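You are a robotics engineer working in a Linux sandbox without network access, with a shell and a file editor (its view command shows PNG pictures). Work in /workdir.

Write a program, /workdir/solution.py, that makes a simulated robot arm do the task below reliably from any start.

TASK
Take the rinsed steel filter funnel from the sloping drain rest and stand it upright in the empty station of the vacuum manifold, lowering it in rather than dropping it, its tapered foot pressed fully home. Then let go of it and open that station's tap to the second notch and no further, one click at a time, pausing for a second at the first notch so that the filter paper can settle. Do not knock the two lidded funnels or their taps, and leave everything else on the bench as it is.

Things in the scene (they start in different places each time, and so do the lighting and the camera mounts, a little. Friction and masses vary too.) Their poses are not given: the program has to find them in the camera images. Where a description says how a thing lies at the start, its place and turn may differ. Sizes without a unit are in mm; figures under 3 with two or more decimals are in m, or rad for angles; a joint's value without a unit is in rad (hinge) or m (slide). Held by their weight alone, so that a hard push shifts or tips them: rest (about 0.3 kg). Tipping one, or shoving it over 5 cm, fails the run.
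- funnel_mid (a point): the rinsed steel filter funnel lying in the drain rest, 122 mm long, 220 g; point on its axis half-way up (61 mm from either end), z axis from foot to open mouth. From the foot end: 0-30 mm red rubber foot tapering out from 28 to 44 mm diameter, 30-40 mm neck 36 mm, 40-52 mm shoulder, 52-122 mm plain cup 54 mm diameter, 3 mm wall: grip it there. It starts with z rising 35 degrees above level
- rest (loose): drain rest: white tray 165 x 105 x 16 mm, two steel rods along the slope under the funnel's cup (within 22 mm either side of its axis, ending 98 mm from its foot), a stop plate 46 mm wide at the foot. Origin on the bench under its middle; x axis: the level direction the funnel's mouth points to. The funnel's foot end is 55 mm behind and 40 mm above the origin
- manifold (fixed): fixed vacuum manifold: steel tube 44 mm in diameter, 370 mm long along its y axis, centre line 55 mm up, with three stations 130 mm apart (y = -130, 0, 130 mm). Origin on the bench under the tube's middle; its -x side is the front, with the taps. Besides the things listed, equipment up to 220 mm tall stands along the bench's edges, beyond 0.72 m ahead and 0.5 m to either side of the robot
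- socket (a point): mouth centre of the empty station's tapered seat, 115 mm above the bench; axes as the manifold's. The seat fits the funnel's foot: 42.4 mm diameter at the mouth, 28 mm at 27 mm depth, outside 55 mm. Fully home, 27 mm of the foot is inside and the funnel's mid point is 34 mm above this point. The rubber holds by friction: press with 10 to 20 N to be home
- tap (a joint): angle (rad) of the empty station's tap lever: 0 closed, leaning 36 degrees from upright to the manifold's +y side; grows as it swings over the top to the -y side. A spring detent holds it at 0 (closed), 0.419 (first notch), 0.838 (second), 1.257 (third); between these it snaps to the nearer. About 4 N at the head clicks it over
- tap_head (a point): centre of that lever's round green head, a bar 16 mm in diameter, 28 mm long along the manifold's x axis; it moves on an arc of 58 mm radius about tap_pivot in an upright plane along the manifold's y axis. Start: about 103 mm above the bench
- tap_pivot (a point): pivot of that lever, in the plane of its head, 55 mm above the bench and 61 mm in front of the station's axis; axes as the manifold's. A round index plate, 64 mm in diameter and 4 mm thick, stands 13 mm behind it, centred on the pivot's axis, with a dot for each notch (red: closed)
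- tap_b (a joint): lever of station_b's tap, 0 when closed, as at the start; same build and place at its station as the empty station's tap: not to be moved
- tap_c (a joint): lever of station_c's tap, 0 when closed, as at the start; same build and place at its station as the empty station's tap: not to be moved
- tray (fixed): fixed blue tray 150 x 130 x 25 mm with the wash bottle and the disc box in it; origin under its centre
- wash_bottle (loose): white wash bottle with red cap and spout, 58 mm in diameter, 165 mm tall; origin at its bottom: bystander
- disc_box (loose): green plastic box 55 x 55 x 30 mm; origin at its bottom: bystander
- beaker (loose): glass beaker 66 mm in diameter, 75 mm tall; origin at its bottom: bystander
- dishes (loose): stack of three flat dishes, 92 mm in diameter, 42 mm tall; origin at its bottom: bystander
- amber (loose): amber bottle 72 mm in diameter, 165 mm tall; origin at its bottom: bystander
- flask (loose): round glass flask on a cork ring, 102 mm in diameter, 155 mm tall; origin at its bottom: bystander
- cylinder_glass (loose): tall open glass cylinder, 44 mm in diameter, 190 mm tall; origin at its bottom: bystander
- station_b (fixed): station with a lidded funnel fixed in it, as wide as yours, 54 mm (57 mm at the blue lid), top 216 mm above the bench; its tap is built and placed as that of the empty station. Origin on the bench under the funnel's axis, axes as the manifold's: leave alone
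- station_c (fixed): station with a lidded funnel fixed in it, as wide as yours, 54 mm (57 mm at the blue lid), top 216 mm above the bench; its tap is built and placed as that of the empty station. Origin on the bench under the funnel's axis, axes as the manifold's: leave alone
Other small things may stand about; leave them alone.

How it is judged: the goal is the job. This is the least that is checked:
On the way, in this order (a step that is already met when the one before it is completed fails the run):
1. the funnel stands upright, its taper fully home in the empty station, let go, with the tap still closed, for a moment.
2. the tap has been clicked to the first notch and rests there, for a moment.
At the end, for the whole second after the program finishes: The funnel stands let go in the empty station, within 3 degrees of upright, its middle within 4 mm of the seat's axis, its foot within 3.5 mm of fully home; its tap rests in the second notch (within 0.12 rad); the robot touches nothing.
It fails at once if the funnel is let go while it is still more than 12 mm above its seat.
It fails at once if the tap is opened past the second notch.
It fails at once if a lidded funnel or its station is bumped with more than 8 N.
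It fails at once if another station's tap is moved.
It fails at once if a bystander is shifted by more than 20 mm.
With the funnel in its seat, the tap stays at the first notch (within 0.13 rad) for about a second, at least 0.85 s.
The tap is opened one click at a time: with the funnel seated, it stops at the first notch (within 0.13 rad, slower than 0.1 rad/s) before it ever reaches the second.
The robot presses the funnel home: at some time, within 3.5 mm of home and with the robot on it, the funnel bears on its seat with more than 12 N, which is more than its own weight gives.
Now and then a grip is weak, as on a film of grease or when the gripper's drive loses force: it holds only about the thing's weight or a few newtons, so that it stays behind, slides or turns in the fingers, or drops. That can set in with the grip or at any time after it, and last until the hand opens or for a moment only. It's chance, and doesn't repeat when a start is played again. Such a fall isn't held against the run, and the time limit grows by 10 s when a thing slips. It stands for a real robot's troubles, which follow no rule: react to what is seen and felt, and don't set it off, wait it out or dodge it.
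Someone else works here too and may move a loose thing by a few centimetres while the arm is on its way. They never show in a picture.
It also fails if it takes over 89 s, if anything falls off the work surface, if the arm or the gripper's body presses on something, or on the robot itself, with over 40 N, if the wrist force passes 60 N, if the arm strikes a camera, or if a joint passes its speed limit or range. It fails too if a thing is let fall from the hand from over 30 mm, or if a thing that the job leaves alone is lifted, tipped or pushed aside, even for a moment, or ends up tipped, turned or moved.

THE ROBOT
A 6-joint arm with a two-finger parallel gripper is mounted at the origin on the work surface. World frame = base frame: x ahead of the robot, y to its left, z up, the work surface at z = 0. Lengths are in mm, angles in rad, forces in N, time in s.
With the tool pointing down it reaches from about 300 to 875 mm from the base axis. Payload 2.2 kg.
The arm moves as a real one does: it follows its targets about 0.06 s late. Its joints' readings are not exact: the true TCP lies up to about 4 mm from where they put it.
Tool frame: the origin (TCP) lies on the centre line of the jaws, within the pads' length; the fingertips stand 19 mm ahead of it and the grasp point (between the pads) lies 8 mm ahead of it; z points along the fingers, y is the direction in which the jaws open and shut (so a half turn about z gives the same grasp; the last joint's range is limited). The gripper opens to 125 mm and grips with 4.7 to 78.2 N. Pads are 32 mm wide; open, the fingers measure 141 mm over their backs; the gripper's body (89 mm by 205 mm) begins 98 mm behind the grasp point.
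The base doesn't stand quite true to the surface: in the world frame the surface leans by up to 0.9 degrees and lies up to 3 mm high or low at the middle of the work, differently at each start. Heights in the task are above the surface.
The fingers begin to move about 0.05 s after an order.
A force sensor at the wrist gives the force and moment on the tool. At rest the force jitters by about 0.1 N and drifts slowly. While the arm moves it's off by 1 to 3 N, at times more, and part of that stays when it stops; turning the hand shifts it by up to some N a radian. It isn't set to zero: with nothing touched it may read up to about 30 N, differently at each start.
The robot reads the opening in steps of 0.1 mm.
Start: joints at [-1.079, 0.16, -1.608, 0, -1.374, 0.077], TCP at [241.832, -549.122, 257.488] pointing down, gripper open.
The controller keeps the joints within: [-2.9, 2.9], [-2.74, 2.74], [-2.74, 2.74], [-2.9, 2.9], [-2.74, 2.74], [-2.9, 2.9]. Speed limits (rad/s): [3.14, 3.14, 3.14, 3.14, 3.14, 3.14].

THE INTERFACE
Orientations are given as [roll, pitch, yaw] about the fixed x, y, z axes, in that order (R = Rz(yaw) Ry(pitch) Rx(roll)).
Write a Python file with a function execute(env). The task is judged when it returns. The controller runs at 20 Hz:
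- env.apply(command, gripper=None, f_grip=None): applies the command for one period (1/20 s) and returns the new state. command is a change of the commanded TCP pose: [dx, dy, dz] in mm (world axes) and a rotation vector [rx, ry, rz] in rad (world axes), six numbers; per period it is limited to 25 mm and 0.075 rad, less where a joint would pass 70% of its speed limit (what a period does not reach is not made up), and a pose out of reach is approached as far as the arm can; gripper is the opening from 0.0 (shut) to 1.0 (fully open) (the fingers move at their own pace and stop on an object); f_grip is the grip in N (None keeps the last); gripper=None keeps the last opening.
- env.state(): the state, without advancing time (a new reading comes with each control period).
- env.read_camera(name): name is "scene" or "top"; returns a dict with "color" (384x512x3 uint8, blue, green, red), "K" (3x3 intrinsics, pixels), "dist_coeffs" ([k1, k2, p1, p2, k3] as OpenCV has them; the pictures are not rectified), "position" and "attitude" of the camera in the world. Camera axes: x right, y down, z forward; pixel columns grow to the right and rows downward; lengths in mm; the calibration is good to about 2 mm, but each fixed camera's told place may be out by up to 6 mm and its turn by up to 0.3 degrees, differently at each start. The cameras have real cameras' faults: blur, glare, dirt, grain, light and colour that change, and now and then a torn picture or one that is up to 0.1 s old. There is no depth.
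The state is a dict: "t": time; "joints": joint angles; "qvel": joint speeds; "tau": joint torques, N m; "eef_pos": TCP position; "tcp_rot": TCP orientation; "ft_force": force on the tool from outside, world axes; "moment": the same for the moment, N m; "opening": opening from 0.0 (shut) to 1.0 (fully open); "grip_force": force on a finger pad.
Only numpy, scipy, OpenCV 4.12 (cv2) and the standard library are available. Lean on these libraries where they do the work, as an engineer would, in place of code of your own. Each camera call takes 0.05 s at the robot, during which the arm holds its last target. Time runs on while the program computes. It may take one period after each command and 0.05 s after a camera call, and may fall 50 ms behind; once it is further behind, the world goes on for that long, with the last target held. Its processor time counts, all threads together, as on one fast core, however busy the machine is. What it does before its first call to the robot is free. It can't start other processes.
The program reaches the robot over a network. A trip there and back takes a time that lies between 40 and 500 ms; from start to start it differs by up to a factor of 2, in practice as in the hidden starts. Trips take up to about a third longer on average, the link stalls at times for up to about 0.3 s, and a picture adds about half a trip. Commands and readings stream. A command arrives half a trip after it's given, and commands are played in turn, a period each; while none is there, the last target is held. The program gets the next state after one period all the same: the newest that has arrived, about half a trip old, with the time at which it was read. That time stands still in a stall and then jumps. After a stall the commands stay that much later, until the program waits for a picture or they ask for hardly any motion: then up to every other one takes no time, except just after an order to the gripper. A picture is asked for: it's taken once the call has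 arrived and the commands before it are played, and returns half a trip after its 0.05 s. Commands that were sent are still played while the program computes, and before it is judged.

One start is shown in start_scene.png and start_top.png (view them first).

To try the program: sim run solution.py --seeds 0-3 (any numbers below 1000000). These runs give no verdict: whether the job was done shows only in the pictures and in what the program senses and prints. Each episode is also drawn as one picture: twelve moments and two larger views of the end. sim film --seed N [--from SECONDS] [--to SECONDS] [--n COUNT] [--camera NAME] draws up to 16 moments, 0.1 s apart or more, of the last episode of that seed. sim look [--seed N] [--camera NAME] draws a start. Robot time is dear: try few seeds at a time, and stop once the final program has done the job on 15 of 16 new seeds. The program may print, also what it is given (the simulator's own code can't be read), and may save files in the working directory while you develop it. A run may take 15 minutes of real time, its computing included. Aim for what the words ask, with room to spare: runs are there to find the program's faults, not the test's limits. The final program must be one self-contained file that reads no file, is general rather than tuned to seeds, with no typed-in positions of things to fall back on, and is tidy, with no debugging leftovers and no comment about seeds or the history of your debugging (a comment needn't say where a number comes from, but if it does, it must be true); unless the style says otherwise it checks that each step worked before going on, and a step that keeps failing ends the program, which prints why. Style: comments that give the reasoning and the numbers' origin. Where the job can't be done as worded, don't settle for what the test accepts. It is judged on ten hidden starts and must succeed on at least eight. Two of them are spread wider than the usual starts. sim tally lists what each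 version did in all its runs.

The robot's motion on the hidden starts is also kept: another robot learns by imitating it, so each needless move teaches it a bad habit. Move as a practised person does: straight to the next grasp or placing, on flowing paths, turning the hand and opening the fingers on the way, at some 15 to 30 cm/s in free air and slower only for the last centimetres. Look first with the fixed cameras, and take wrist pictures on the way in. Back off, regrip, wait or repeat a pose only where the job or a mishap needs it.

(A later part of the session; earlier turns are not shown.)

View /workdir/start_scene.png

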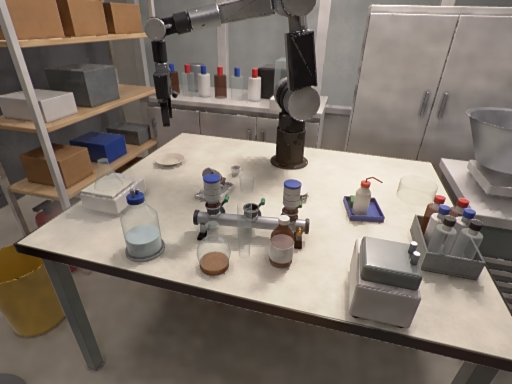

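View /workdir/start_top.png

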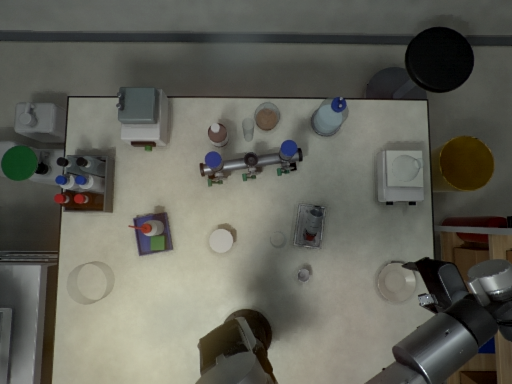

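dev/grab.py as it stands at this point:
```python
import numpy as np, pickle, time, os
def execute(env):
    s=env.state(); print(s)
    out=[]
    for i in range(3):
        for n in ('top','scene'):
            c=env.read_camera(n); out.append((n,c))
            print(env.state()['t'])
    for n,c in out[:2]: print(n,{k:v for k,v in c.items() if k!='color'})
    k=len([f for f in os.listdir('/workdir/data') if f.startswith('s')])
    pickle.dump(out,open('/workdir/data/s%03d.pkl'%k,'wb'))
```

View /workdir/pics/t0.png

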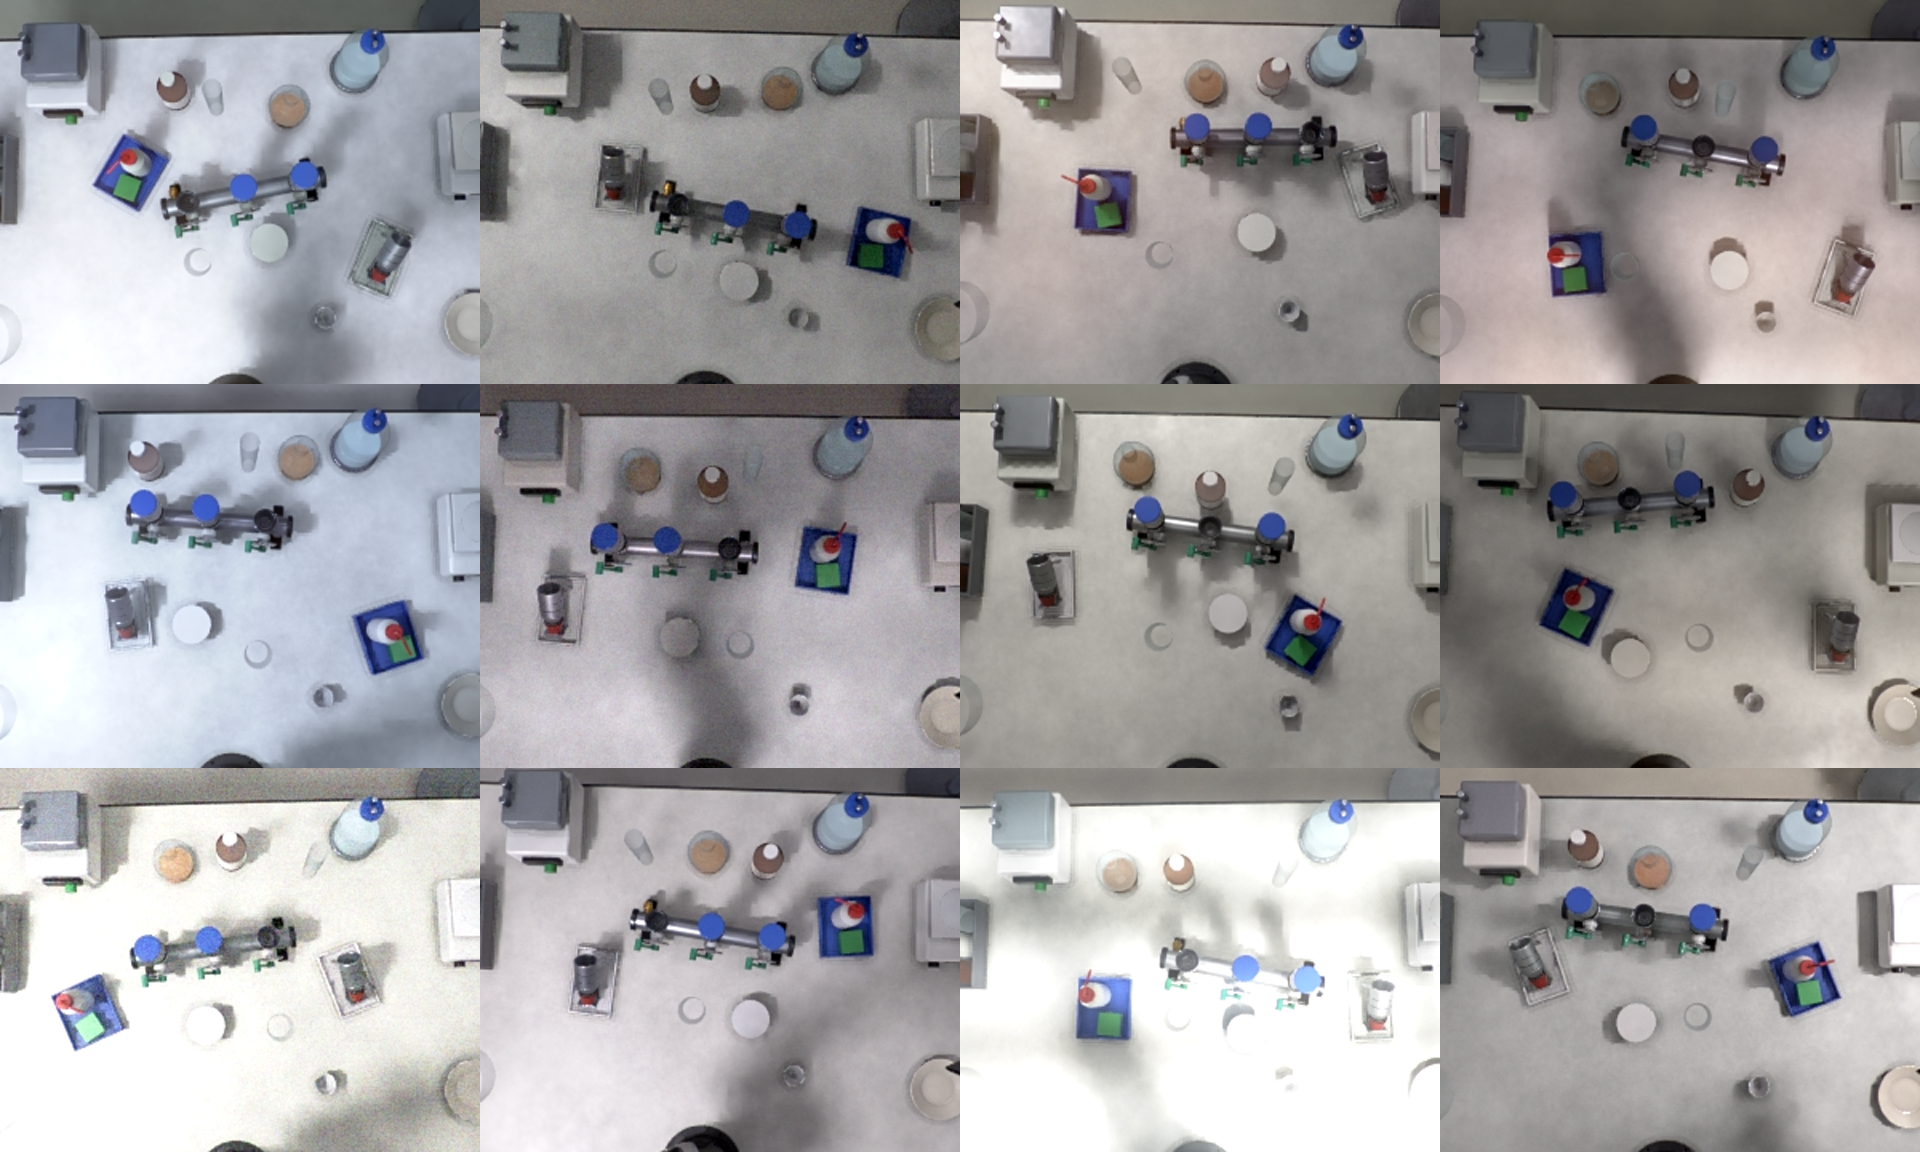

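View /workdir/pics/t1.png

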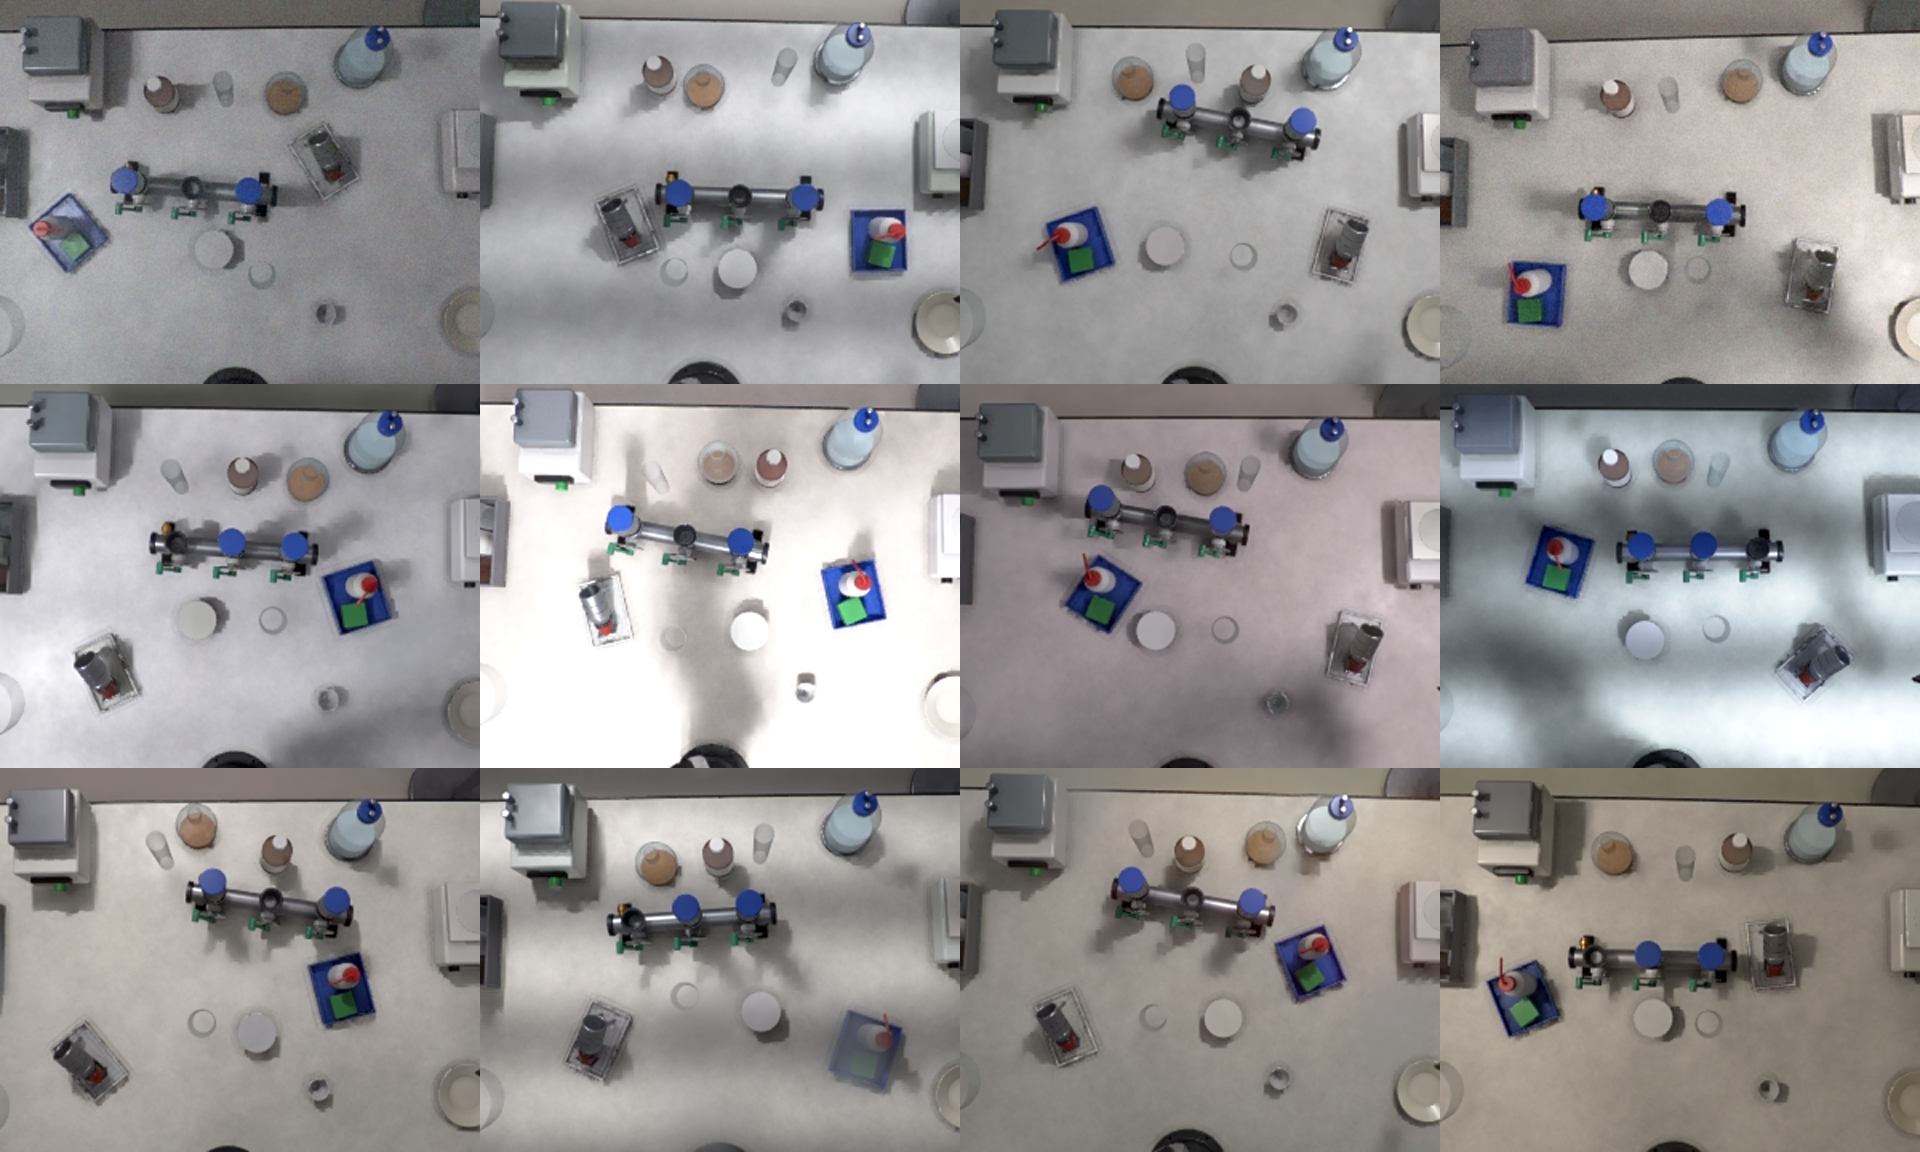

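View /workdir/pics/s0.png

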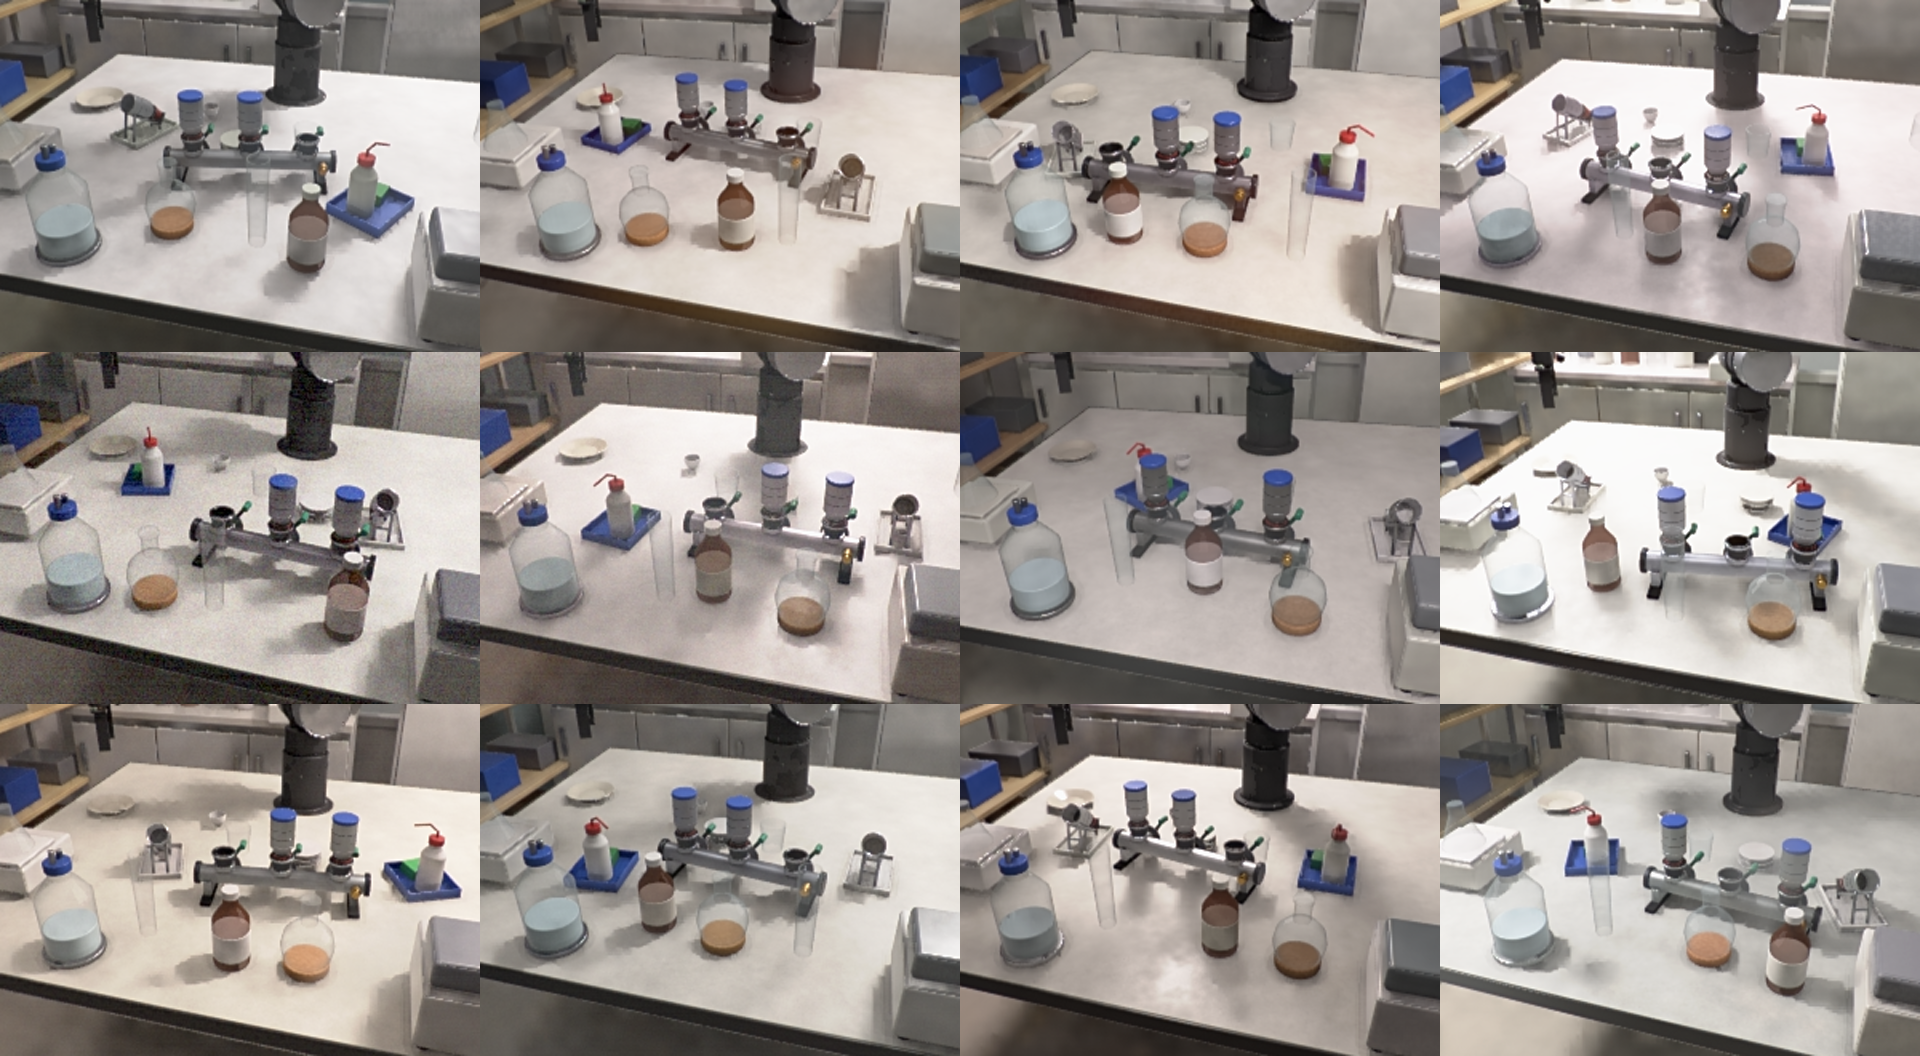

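```bash
cd /workdir; cat > dev/kin.py <<'E'
import numpy as np, pickle
from scipy.spatial.transform import Rotation as Ro
def execute(env):
    s=env.state(); log=[]; pics=[]
    p=s['eef_pos'].copy(); R=Ro.from_euler('xyz',s['tcp_rot'])
    def go(p1,R1,T,g=None):
        nonlocal p,R
        n=int(T*20); p0,R0=p.copy(),R; rv=(R1*R0.inv()).as_rotvec()
        for i in range(1,n+1):
            u=i/n; u=u*u*(3-2*u)
            pn=p0+(np.array(p1)-p0)*u; Rn=Ro.from_rotvec(rv*u)*R0
            s=env.apply(np.r_[pn-p,(Rn*R.inv()).as_rotvec()],g); p,R=pn,Rn
            log.append((s,p.copy(),R.as_matrix()))
        for i in range(14):
            s=env.apply(np.zeros(6)); log.append((s,p.copy(),R.as_matrix()))
        print(s['t'],p.round(1),(s['eef_pos']-p).round(2),(Ro.from_euler('xyz',s['tcp_rot'])*R.inv()).as_rotvec().round(4),s['joints'].round(2),s['ft_force'].round(2),s['moment'].round(3))
        pics.append((s,env.read_camera('top'),env.read_camera('scene')))
    def ori(yaw,tilt,roll=0): return Ro.from_euler('z',yaw)*Ro.from_euler('y',-tilt)*Ro.from_euler('x',np.pi+roll)
    go(p,R,0.1)
    go([430,-250,230],ori(-0.1,-0.2),2)
    go([450,-200,330],ori(0.4,0.3,0.3),1.5,0.45)
    go([660,-30,290],ori(0.15,0.7),1.5)
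    go([520,200,290],ori(-0.15,0.6),1.5,0)
    pickle.dump((log,pics),open('/workdir/data/kin.pkl','wb'))
E
sim run dev/kin.py --seeds 0
cat > dev/grab.py <<'E'
import numpy as np, pickle, time, os
def execute(env):
    out=[]
    for i in range(2):
        for n in ('top','scene'):
            c=env.read_camera(n); out.append((n,c))
    s=env.state(); print(s['t'],s['eef_pos'],s['joints'].round(4))
    k=len([f for f in os.listdir('/workdir/data') if f.startswith('s')])
    pickle.dump(out,open('/workdir/data/s%03d.pkl'%k,'wb'))
E
for s in $(seq 1 14); do sim run dev/grab.py --seeds $s | grep -v peaks | tr '\n' ' '; echo; done; ls data
```

```text
seed 0: ran (12.74 s)
  peaks (forces smoothed over 0.04 s; joint_speed as a share of its limit): {'wrist_N': 7.89, 'joint_speed': 0.51}
  printed:
    0.775 [ 240.3 -544.2  251.8] [-0.03 -0.01 -0.  ] [-0.  0. -0.] [-1.08  0.16 -1.62  0.   -1.37  0.08] [  4.87   9.75 -16.64] [0.308 0.002 0.089]
    3.7417 [ 430. -250.  230.] [ 1.52 -5.07  5.64] [-0.0029 -0.0104  0.0009] [-0.4   0.09 -1.74 -0.06 -1.49 -0.29] [  4.04   9.51 -16.47] [ 0.164 -0.474 -0.071]
    6.2167 [ 450. -200.  330.] [ 1.32 -5.24  5.51] [ 0.0035 -0.0096 -0.0037] [-0.65 -0.04 -1.69  0.41 -1.61 -1.1 ] [  4.05   9.33 -16.71] [-0.689  0.215 -0.061]
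    8.6833 [660. -30. 290.] [ 1.44 -4.92  5.55] [ 0.0005 -0.0105 -0.0008] [-0.06 -0.25 -2.08  0.23 -0.63 -0.35] [  4.26   9.59 -17.04] [-0.123  1.326  0.175]
    11.15 [520. 200. 290.] [ 1.65 -5.08  5.63] [-0.0028 -0.0105 -0.0009] [ 0.73 -0.38 -2.22 -0.57 -0.97  1.13] [  4.51   9.75 -17.14] [0.295 1.17  0.193]
seed 0 drawn, picture: /workdir/pics/film_2_0.png
1 run
seed 1: ran (1.89 s)   printed:     0.5583 [ 240.07873158 -544.24753852  251.85140598] [-1.0794  0.1601 -1.6181  0.0023 -1.3739  0.0767] 1 run 
seed 2: ran (1.87 s)   printed:     0.55 [ 240.32242103 -544.27609095  251.83227444] [-1.0792  0.1601 -1.6181  0.0025 -1.3736  0.0767] 1 run 
seed 3: ran (2.03 s)   printed:     0.6917 [ 240.31830247 -544.150437    251.84581941] [-1.0792  0.1601 -1.6181  0.0025 -1.3739  0.0767] 1 run 
seed 4: ran (1.93 s)   printed:     0.6 [ 242.44181445 -548.55725885  257.3456939 ] [-1.0794  0.1601 -1.6078  0.0023 -1.3742  0.0767] 1 run 
seed 5: ran (2.02 s)   printed:     0.6833 [ 240.24917607 -544.14816194  251.81877076] [-1.0792  0.1601 -1.6182  0.0024 -1.3739  0.0767] 1 run 
seed 6: ran (2.07 s)   printed:     0.725 [ 239.95063579 -543.93799464  248.24554675] [-1.0794  0.1664 -1.618   0.0022 -1.3736  0.0767] 1 run 
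seed 7: ran (2.02 s)   printed:     0.675 [ 240.3024427  -544.12093523  251.82130378] [-1.0791  0.1601 -1.6181  0.0025 -1.374   0.0767] 1 run 
seed 8: ran (2.01 s)   printed:     0.6667 [ 240.1989628  -544.34587233  251.84479487] [-1.0794  0.1601 -1.6181  0.0023 -1.3736  0.0767] 1 run 
seed 9: ran (1.94 s)   printed:     0.6083 [ 240.08823634 -544.25282033  251.85480884] [-1.0794  0.1601 -1.6181  0.0023 -1.3739  0.0767] 1 run 
seed 10: ran (2.02 s)   printed:     0.6833 [ 239.92285345 -543.82971713  248.10890344] [-1.0794  0.1664 -1.6181  0.0023 -1.3736  0.0767] 1 run 
seed 11: ran (1.95 s)   printed:     0.6167 [ 240.27607244 -544.33315122  251.85074059] [-1.0793  0.1601 -1.6181  0.0024 -1.3735  0.0767] 1 run 
seed 12: ran (1.87 s)   printed:     0.55 [ 240.22588657 -544.22748182  251.87525789] [-1.0793  0.1601 -1.6181  0.0024 -1.3739  0.0767] 1 run 
seed 13: ran (1.8 s)   printed:     0.475 [ 242.4798388  -548.52885158  257.33923194] [-1.0793  0.1601 -1.6078  0.0024 -1.3742  0.0767] 1 run 
seed 14: ran (1.85 s)   printed:     0.525 [ 240.28413864 -544.34399542  251.86052921] [-1.0793  0.1601 -1.6181  0.0024 -1.3735  0.0767] 1 run 
kin.pkl
s000.pkl
s001.pkl
s002.pkl
s003.pkl
s004.pkl
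s005.pkl
s006.pkl
s007.pkl
s008.pkl
s009.pkl
s010.pkl
s011.pkl
s012.pkl
s013.pkl
s014.pkl
```

```bash
cd /workdir; cat > dev/an1.py <<'E'
import pickle,numpy as np,cv2
from scipy.spatial.transform import Rotation as Ro
from scipy.optimize import least_squares
np.set_printoptions(suppress=True,linewidth=200,precision=3)
log,pics=pickle.load(open('data/kin.pkl','rb'))
off=np.array([241.832, -549.122, 257.488])-log[0][1]
for s,p,R in log[10:125:2]: print(round(s['t'],3),(p+off).round(1),(s['eef_pos']-p-off).round(1),s['ft_force'].round(1),s['moment'].round(2),round(s['opening'],3))
Q=np.array([s['joints'] for s,_,_ in log]);P=np.array([s['eef_pos'] for s,_,_ in log]);RR=Ro.from_euler('xyz',[s['tcp_rot'] for s,_,_ in log])
import itertools
for sg in itertools.product([1,-1],repeat=5):
  for ax in ['zyyzyz']:
    R=Ro.from_euler('z',Q[:,0]);Rs=[R]
    for i in range(1,6): R=R*Ro.from_euler(ax[i],sg[i-1]*Q[:,i]);Rs.append(R)
    D=R.inv()*RR; sp=(D*D[0].inv()).magnitude().max()
    if sp<0.05:
        print(sg,sp,D[0].as_matrix())
        A=np.concatenate([np.tile(np.array([[0],[0],[1.]]),(len(Q),1,1))]+[Rs[0].as_matrix()[:,:,:2]]+[Rs[i].as_matrix()[:,:,[0,2]] for i in (1,2,4)]+[Rs[3].as_matrix()[:,:,[1]]],2)
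        x=np.linalg.lstsq(A.reshape(-1,A.shape[2]),P.ravel(),rcond=None)[0];print(x,np.abs(A@x-P).max())
ims=[]
for s,t,c in pics[1:]:
    ims.append(np.vstack([cv2.resize(t['color'][80:330,130:380],None,fx=2,fy=2,interpolation=cv2.INTER_CUBIC),cv2.resize(c['color'][30:280,130:380],None,fx=2,fy=2,interpolation=cv2.INTER_CUBIC)]))
cv2.imwrite('pics/a.png',np.hstack(ims))
E
python3 dev/an1.py
```

View /workdir/pics/a.png

View /workdir/pics/film_2_0.png

```text
0.525 [ 241.8 -549.1  257.5] [-1.6  5.  -5.7] [  4.9   9.8 -16.8] [ 0.3  -0.01  0.09] 1.0
0.625 [ 241.8 -549.1  257.5] [-1.6  5.  -5.7] [  4.8   9.9 -16.6] [ 0.31 -0.02  0.09] 1.0
0.725 [ 241.8 -549.1  257.5] [-1.6  4.9 -5.6] [  5.    9.7 -16.6] [0.3  0.   0.09] 1.0
1.092 [ 242.2 -548.6  257.4] [-2.   4.4 -5.6] [  5.   10.  -16.5] [0.31 0.   0.08] 1.0
1.192 [ 244.9 -544.4  257.1] [-4.7  0.3 -5.2] [  4.7   9.6 -16.8] [0.3  0.01 0.09] 1.0
1.292 [ 250.  -536.5  256.5] [-7.7 -6.9 -3. ] [  3.7   8.6 -16.7] [0.22 0.06 0.09] 1.0
1.392 [ 257.2 -525.2  255.7] [ -9.2 -12.2  -0.4] [  4.3   9.9 -16.5] [0.25 0.03 0.1 ] 1.0
1.492 [ 266.3 -511.1  254.7] [-10.8 -15.5   0.5] [  4.9  10.  -16.4] [0.26 0.01 0.07] 1.0
1.592 [ 277.  -494.6  253.4] [-12.2 -18.3   1.1] [  4.2  10.3 -15.9] [ 0.25 -0.02  0.08] 1.0
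1.692 [ 288.9 -476.1  252.1] [-13.4 -20.6   1.5] [  4.7   9.1 -17.2] [ 0.23 -0.05  0.07] 1.0
1.792 [ 301.9 -456.   250.6] [-14.5 -22.3   1.7] [  3.4  10.1 -17.1] [ 0.23 -0.05  0.06] 1.0
1.892 [ 315.5 -434.9  249. ] [-15.2 -23.6   1.9] [  5.9   9.7 -16.2] [ 0.21 -0.1   0.05] 1.0
1.992 [ 329.6 -413.1  247.4] [-15.7 -24.4   2.1] [  4.8  10.3 -16.3] [ 0.2  -0.14  0.03] 1.0
2.092 [ 343.8 -391.   245.8] [-15.8 -24.6   2.2] [  4.7   9.9 -16.7] [ 0.19 -0.2   0.03] 1.0
2.192 [ 357.9 -369.2  244.1] [-15.6 -24.3   2.2] [  3.6  10.  -16.9] [ 0.18 -0.23  0.02] 1.0
2.292 [ 371.5 -348.   242.6] [-15.1 -23.5   2.2] [  5.4  10.6 -16.1] [ 0.17 -0.26  0.  ] 1.0
2.392 [ 384.5 -328.   241.1] [-14.2 -22.1   2.1] [  4.3   9.  -17.4] [ 0.16 -0.33 -0.01] 1.0
2.492 [ 396.4 -309.5  239.7] [-12.9 -20.4   2.8] [  3.5  10.  -16.9] [ 0.17 -0.35 -0.03] 1.0
2.592 [ 407.1 -292.9  238.5] [-11.8 -17.8   2.2] [  3.7   9.7 -16.3] [ 0.18 -0.39 -0.04] 1.0
2.692 [ 416.2 -278.8  237.4] [-11.  -14.3   0.8] [  4.   10.3 -17.1] [ 0.21 -0.43 -0.06] 1.0
2.792 [ 423.4 -267.6  236.6] [ -8.8 -11.    0.6] [  5.1  10.5 -17.4] [ 0.2  -0.47 -0.06] 1.0
2.892 [ 428.5 -259.7  236. ] [-6.3 -7.2  0.3] [  4.6   9.3 -16.1] [ 0.23 -0.48 -0.07] 1.0
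2.992 [ 431.2 -255.5  235.7] [-3.3 -3.6  0.1] [  4.5   9.3 -16.5] [ 0.21 -0.51 -0.08] 1.0
3.092 [ 431.6 -255.   235.7] [-0.5  0.1 -0.2] [  5.   11.1 -16.4] [ 0.22 -0.54 -0.08] 1.0
3.192 [ 431.6 -255.   235.7] [-0.   0.4 -0.2] [  4.4   9.3 -16.6] [ 0.17 -0.5  -0.07] 1.0
3.292 [ 431.6 -255.   235.7] [0.  0.4 0. ] [  4.4  10.  -16.6] [ 0.19 -0.5  -0.08] 1.0
3.392 [ 431.6 -255.   235.7] [0.  0.1 0.1] [  4.2   9.4 -16.4] [ 0.15 -0.48 -0.07] 1.0
3.492 [ 431.6 -255.   235.7] [0.1 0.2 0.1] [  4.2   9.7 -16.4] [ 0.16 -0.48 -0.06] 1.0
3.592 [ 431.6 -255.   235.7] [0. 0. 0.] [  4.1   9.9 -16.6] [ 0.17 -0.48 -0.08] 1.0
3.692 [ 431.6 -255.   235.7] [-0.1 -0.1 -0. ] [  4.2   9.6 -16.6] [ 0.16 -0.48 -0.06] 1.0
4.067 [ 431.6 -254.8  236. ] [-0.2 -0.3 -0.3] [  4.2   9.8 -16.2] [ 0.16 -0.48 -0.07] 1.0
4.167 [ 432.1 -253.6  238.5] [-0.6 -1.4 -2.9] [  4.2   9.1 -16.6] [ 0.14 -0.49 -0.07] 0.952
4.267 [ 433.1 -251.3  243.1] [-1.1 -2.1 -5.8] [  4.4   9.3 -17.4] [ 0.15 -0.46 -0.08] 0.761
4.367 [ 434.3 -248.1  249.4] [-0.9 -3.8 -6.2] [  4.2   9.7 -16.8] [ 0.09 -0.47 -0.07] 0.544
4.467 [ 435.9 -244.2  257.3] [-1.6 -4.4 -8. ] [  4.2  10.5 -17.8] [ 0.08 -0.37 -0.07] 0.462
4.567 [ 437.7 -239.7  266.1] [-1.7 -5.2 -8.9] [  4.8   9.9 -17.3] [ 0.03 -0.3  -0.05] 0.451
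4.667 [ 439.6 -234.9  275.7] [-1.3 -6.1 -9.6] [  4.8   8.2 -17.1] [-0.06 -0.29 -0.05] 0.45
4.767 [ 441.6 -230.   285.7] [ -2.5  -5.9 -10.9] [  3.1   8.4 -16.5] [-0.11 -0.14 -0.05] 0.45
4.867 [ 443.6 -225.   295.6] [ -3.   -5.8 -11.3] [  4.6   9.  -16.3] [-0.2  -0.08 -0.05] 0.45
4.967 [ 445.5 -220.2  305.2] [ -2.9  -5.9 -10.7] [  4.6   9.5 -15.9] [-0.29 -0.01 -0.04] 0.45
5.067 [ 447.3 -215.8  314.1] [-2.8 -5.7 -9.9] [  4.4   8.7 -17.8] [-0.37  0.04 -0.03] 0.45
5.167 [ 448.8 -211.9  321.9] [-2.7 -5.3 -8.7] [  3.4   7.8 -17.7] [-0.45  0.09 -0.04] 0.45
5.267 [ 450.1 -208.7  328.2] [-2.4 -4.7 -7.2] [  4.8   8.3 -16.5] [-0.53  0.13 -0.04] 0.45
5.367 [ 451.  -206.4  332.9] [-2.1 -3.8 -4.8] [  3.9   9.4 -16.3] [-0.58  0.18 -0.04] 0.45
5.467 [ 451.5 -205.1  335.3] [-1.5 -2.8 -2. ] [  3.7   9.3 -16.3] [-0.62  0.18 -0.05] 0.45
5.567 [ 451.6 -205.   335.7] [-0.9 -1.4  0.3] [  3.8   8.9 -16. ] [-0.66  0.19 -0.05] 0.45
5.667 [ 451.6 -205.   335.7] [-0.5 -0.7  0.4] [  4.3   9.3 -16.4] [-0.71  0.2  -0.06] 0.45
5.767 [ 451.6 -205.   335.7] [-0.4 -0.5  0.2] [  4.3   9.1 -16.9] [-0.71  0.2  -0.06] 0.45
5.867 [ 451.6 -205.   335.7] [-0.3 -0.4  0. ] [  4.2   9.4 -16.6] [-0.66  0.19 -0.06] 0.45
5.967 [ 451.6 -205.   335.7] [-0.3 -0.3 -0.1] [  4.3   9.2 -16.4] [-0.68  0.2  -0.07] 0.45
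6.067 [ 451.6 -205.   335.7] [-0.3 -0.3 -0.1] [  4.2   9.4 -16.5] [-0.7   0.2  -0.04] 0.45
6.167 [ 451.6 -205.   335.7] [-0.3 -0.3 -0.1] [  3.9   9.5 -16.6] [-0.69  0.19 -0.05] 0.45
6.533 [ 452.3 -204.4  335.5] [-0.7 -0.7  0.2] [  4.1   9.3 -16.5] [-0.69  0.19 -0.05] 0.45
6.633 [ 457.5 -200.2  334.5] [-5.7 -4.5  1.2] [  3.3   9.2 -16.5] [-0.71  0.27 -0.04] 0.45
6.733 [ 467.1 -192.4  332.7] [-10.3  -9.9   2.4] [  3.6   7.9 -16. ] [-0.78  0.25 -0.05] 0.45
6.833 [ 480.5 -181.5  330.1] [-14.8 -13.    3.2] [  4.1   8.4 -16. ] [-0.7   0.33 -0.04] 0.45
6.933 [ 496.9 -168.2  327. ] [-18.5 -15.6   4.1] [  3.7   9.  -15.6] [-0.67  0.39 -0.03] 0.45
7.033 [ 515.6 -153.2  323.5] [-21.3 -17.6   4.8] [  4.7   7.8 -16. ] [-0.63  0.47 -0.  ] 0.45
(1, -1, 1, -1, 1) 1.2521775400331485e-15 [[-1. -0.  0.]
 [ 0. -1.  0.]
 [ 0.  0.  1.]]
[339.56  -0.    15.86  -0.   404.13  -0.   544.37   0.   374.43 -61.81] 8.526512829121202e-13
```

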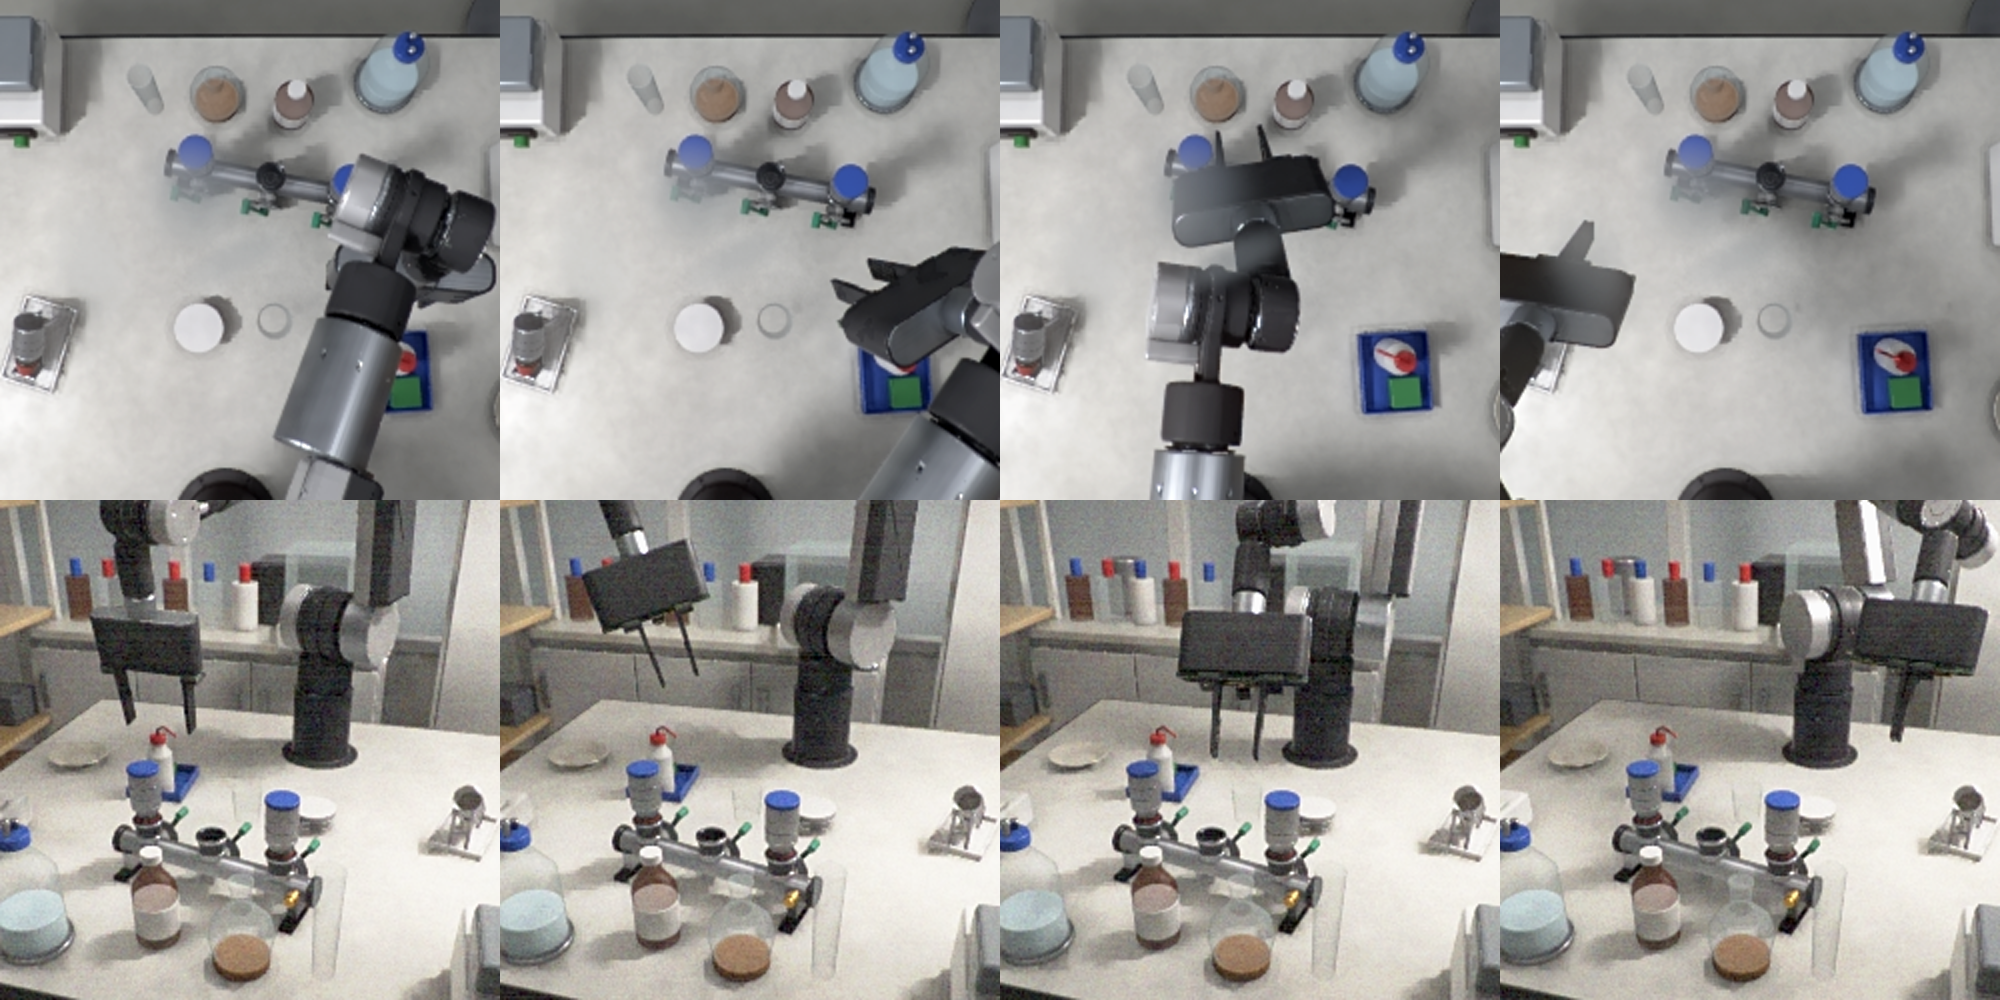

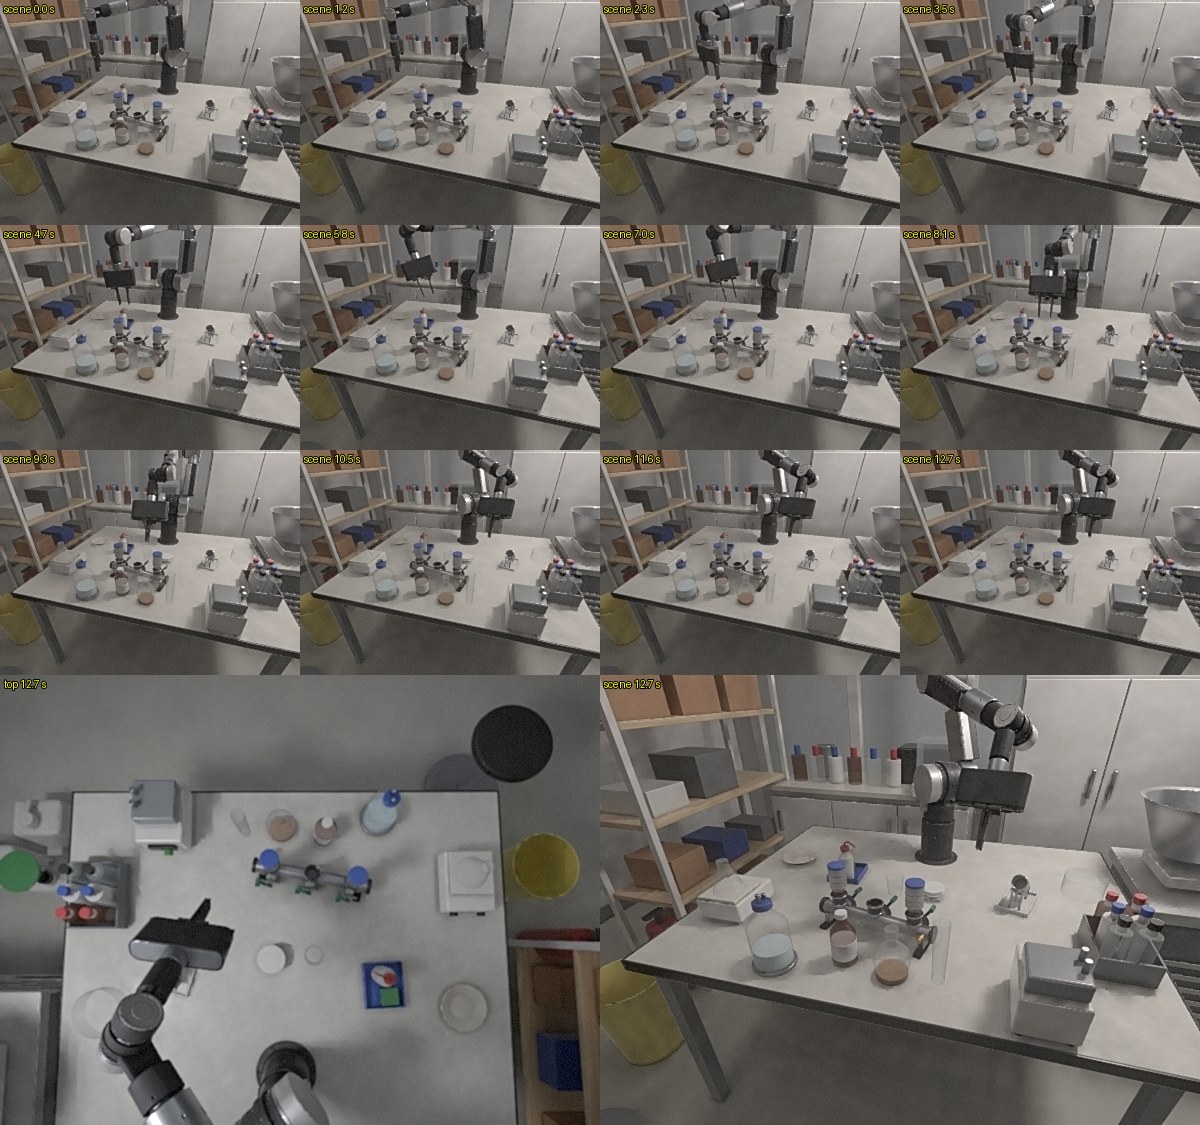

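```bash
cd /workdir; cat > dev/an2.py <<'E'
import pickle,numpy as np,cv2
for k in range(15):
    d=pickle.load(open('data/s%03d.pkl'%k,'rb'))
    print(k,d[0][1]['position'].round(0),d[0][1]['attitude'].round(3),d[1][1]['position'].round(0),d[1][1]['attitude'].round(3))
ims=[]
for k,(u,v),(u2,v2) in [(1,(340,243),(190,172)),(2,(187,190),(332,215)),(7,(155,203),(375,205)),(11,(362,228),(172,178)),(14,(188,217),(345,200))]:
    d=pickle.load(open('data/s%03d.pkl'%k,'rb'))
    z=lambda im,u,v: cv2.resize(im[v-32:v+32,u-32:u+32],None,fx=6,fy=6,interpolation=cv2.INTER_CUBIC)
    ims.append(np.vstack([z(d[0][1]['color'],u,v),z(d[1][1]['color'],u2,v2),z(d[0][1]['color'],250,190)]))
cv2.imwrite('pics/a.png',np.hstack(ims))
E
python3 dev/an2.py
```

View /workdir/pics/a.png

```text
0 [ 457.  -53. 1232.] [-3.048  0.006 -1.578] [1509.  205.  681.] [-2.11  -0.016  1.821]
1 [ 454.  -31. 1251.] [-3.051e+00  2.000e-03 -1.591e+00] [1520.  190.  626.] [-2.075 -0.01   1.791]
2 [ 447.  -28. 1255.] [-3.041 -0.016 -1.556] [1527.  210.  667.] [-2.104  0.011  1.824]
3 [ 444.  -37. 1252.] [-3.058  0.012 -1.547] [1518.  199.  677.] [-2.118  0.006  1.816]
4 [ 451.  -42. 1258.] [-3.044  0.012 -1.559] [1531.  228.  657.] [-2.072  0.008  1.807]
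5 [ 449.  -36. 1240.] [-3.053 -0.005 -1.587] [1516.  190.  664.] [-2.097 -0.032  1.829]
6 [ 489.  -49. 1247.] [-3.075  0.    -1.558] [1518.  203.  662.] [-2.094 -0.007  1.806]
7 [ 427.  -56. 1235.] [-3.028  0.026 -1.541] [1499.  186.  648.] [-2.095  0.012  1.804]
8 [ 477.  -22. 1246.] [-3.071 -0.028 -1.548] [1546.  211.  631.] [-2.048  0.016  1.813]
9 [ 462.  -26. 1255.] [-3.049 -0.008 -1.598] [1523.  221.  637.] [-2.068 -0.003  1.822]
10 [ 488.  -49. 1263.] [-3.098e+00 -2.000e-03 -1.546e+00] [1519.  212.  654.] [-2.106 -0.01   1.821]
11 [ 438.  -34. 1257.] [-3.04   0.009 -1.577] [1500.  230.  663.] [-2.099  0.005  1.835]
12 [ 446.  -16. 1244.] [-3.043 -0.022 -1.567] [1509.  221.  681.] [-2.105e+00 -2.000e-03  1.846e+00]
13 [ 484.  -40. 1258.] [-3.077  0.007 -1.581] [1539.  209.  658.] [-2.075  0.009  1.8  ]
14 [ 461.  -25. 1247.] [-3.076 -0.015 -1.548] [1523.  204.  661.] [-2.102 -0.015  1.82 ]
```

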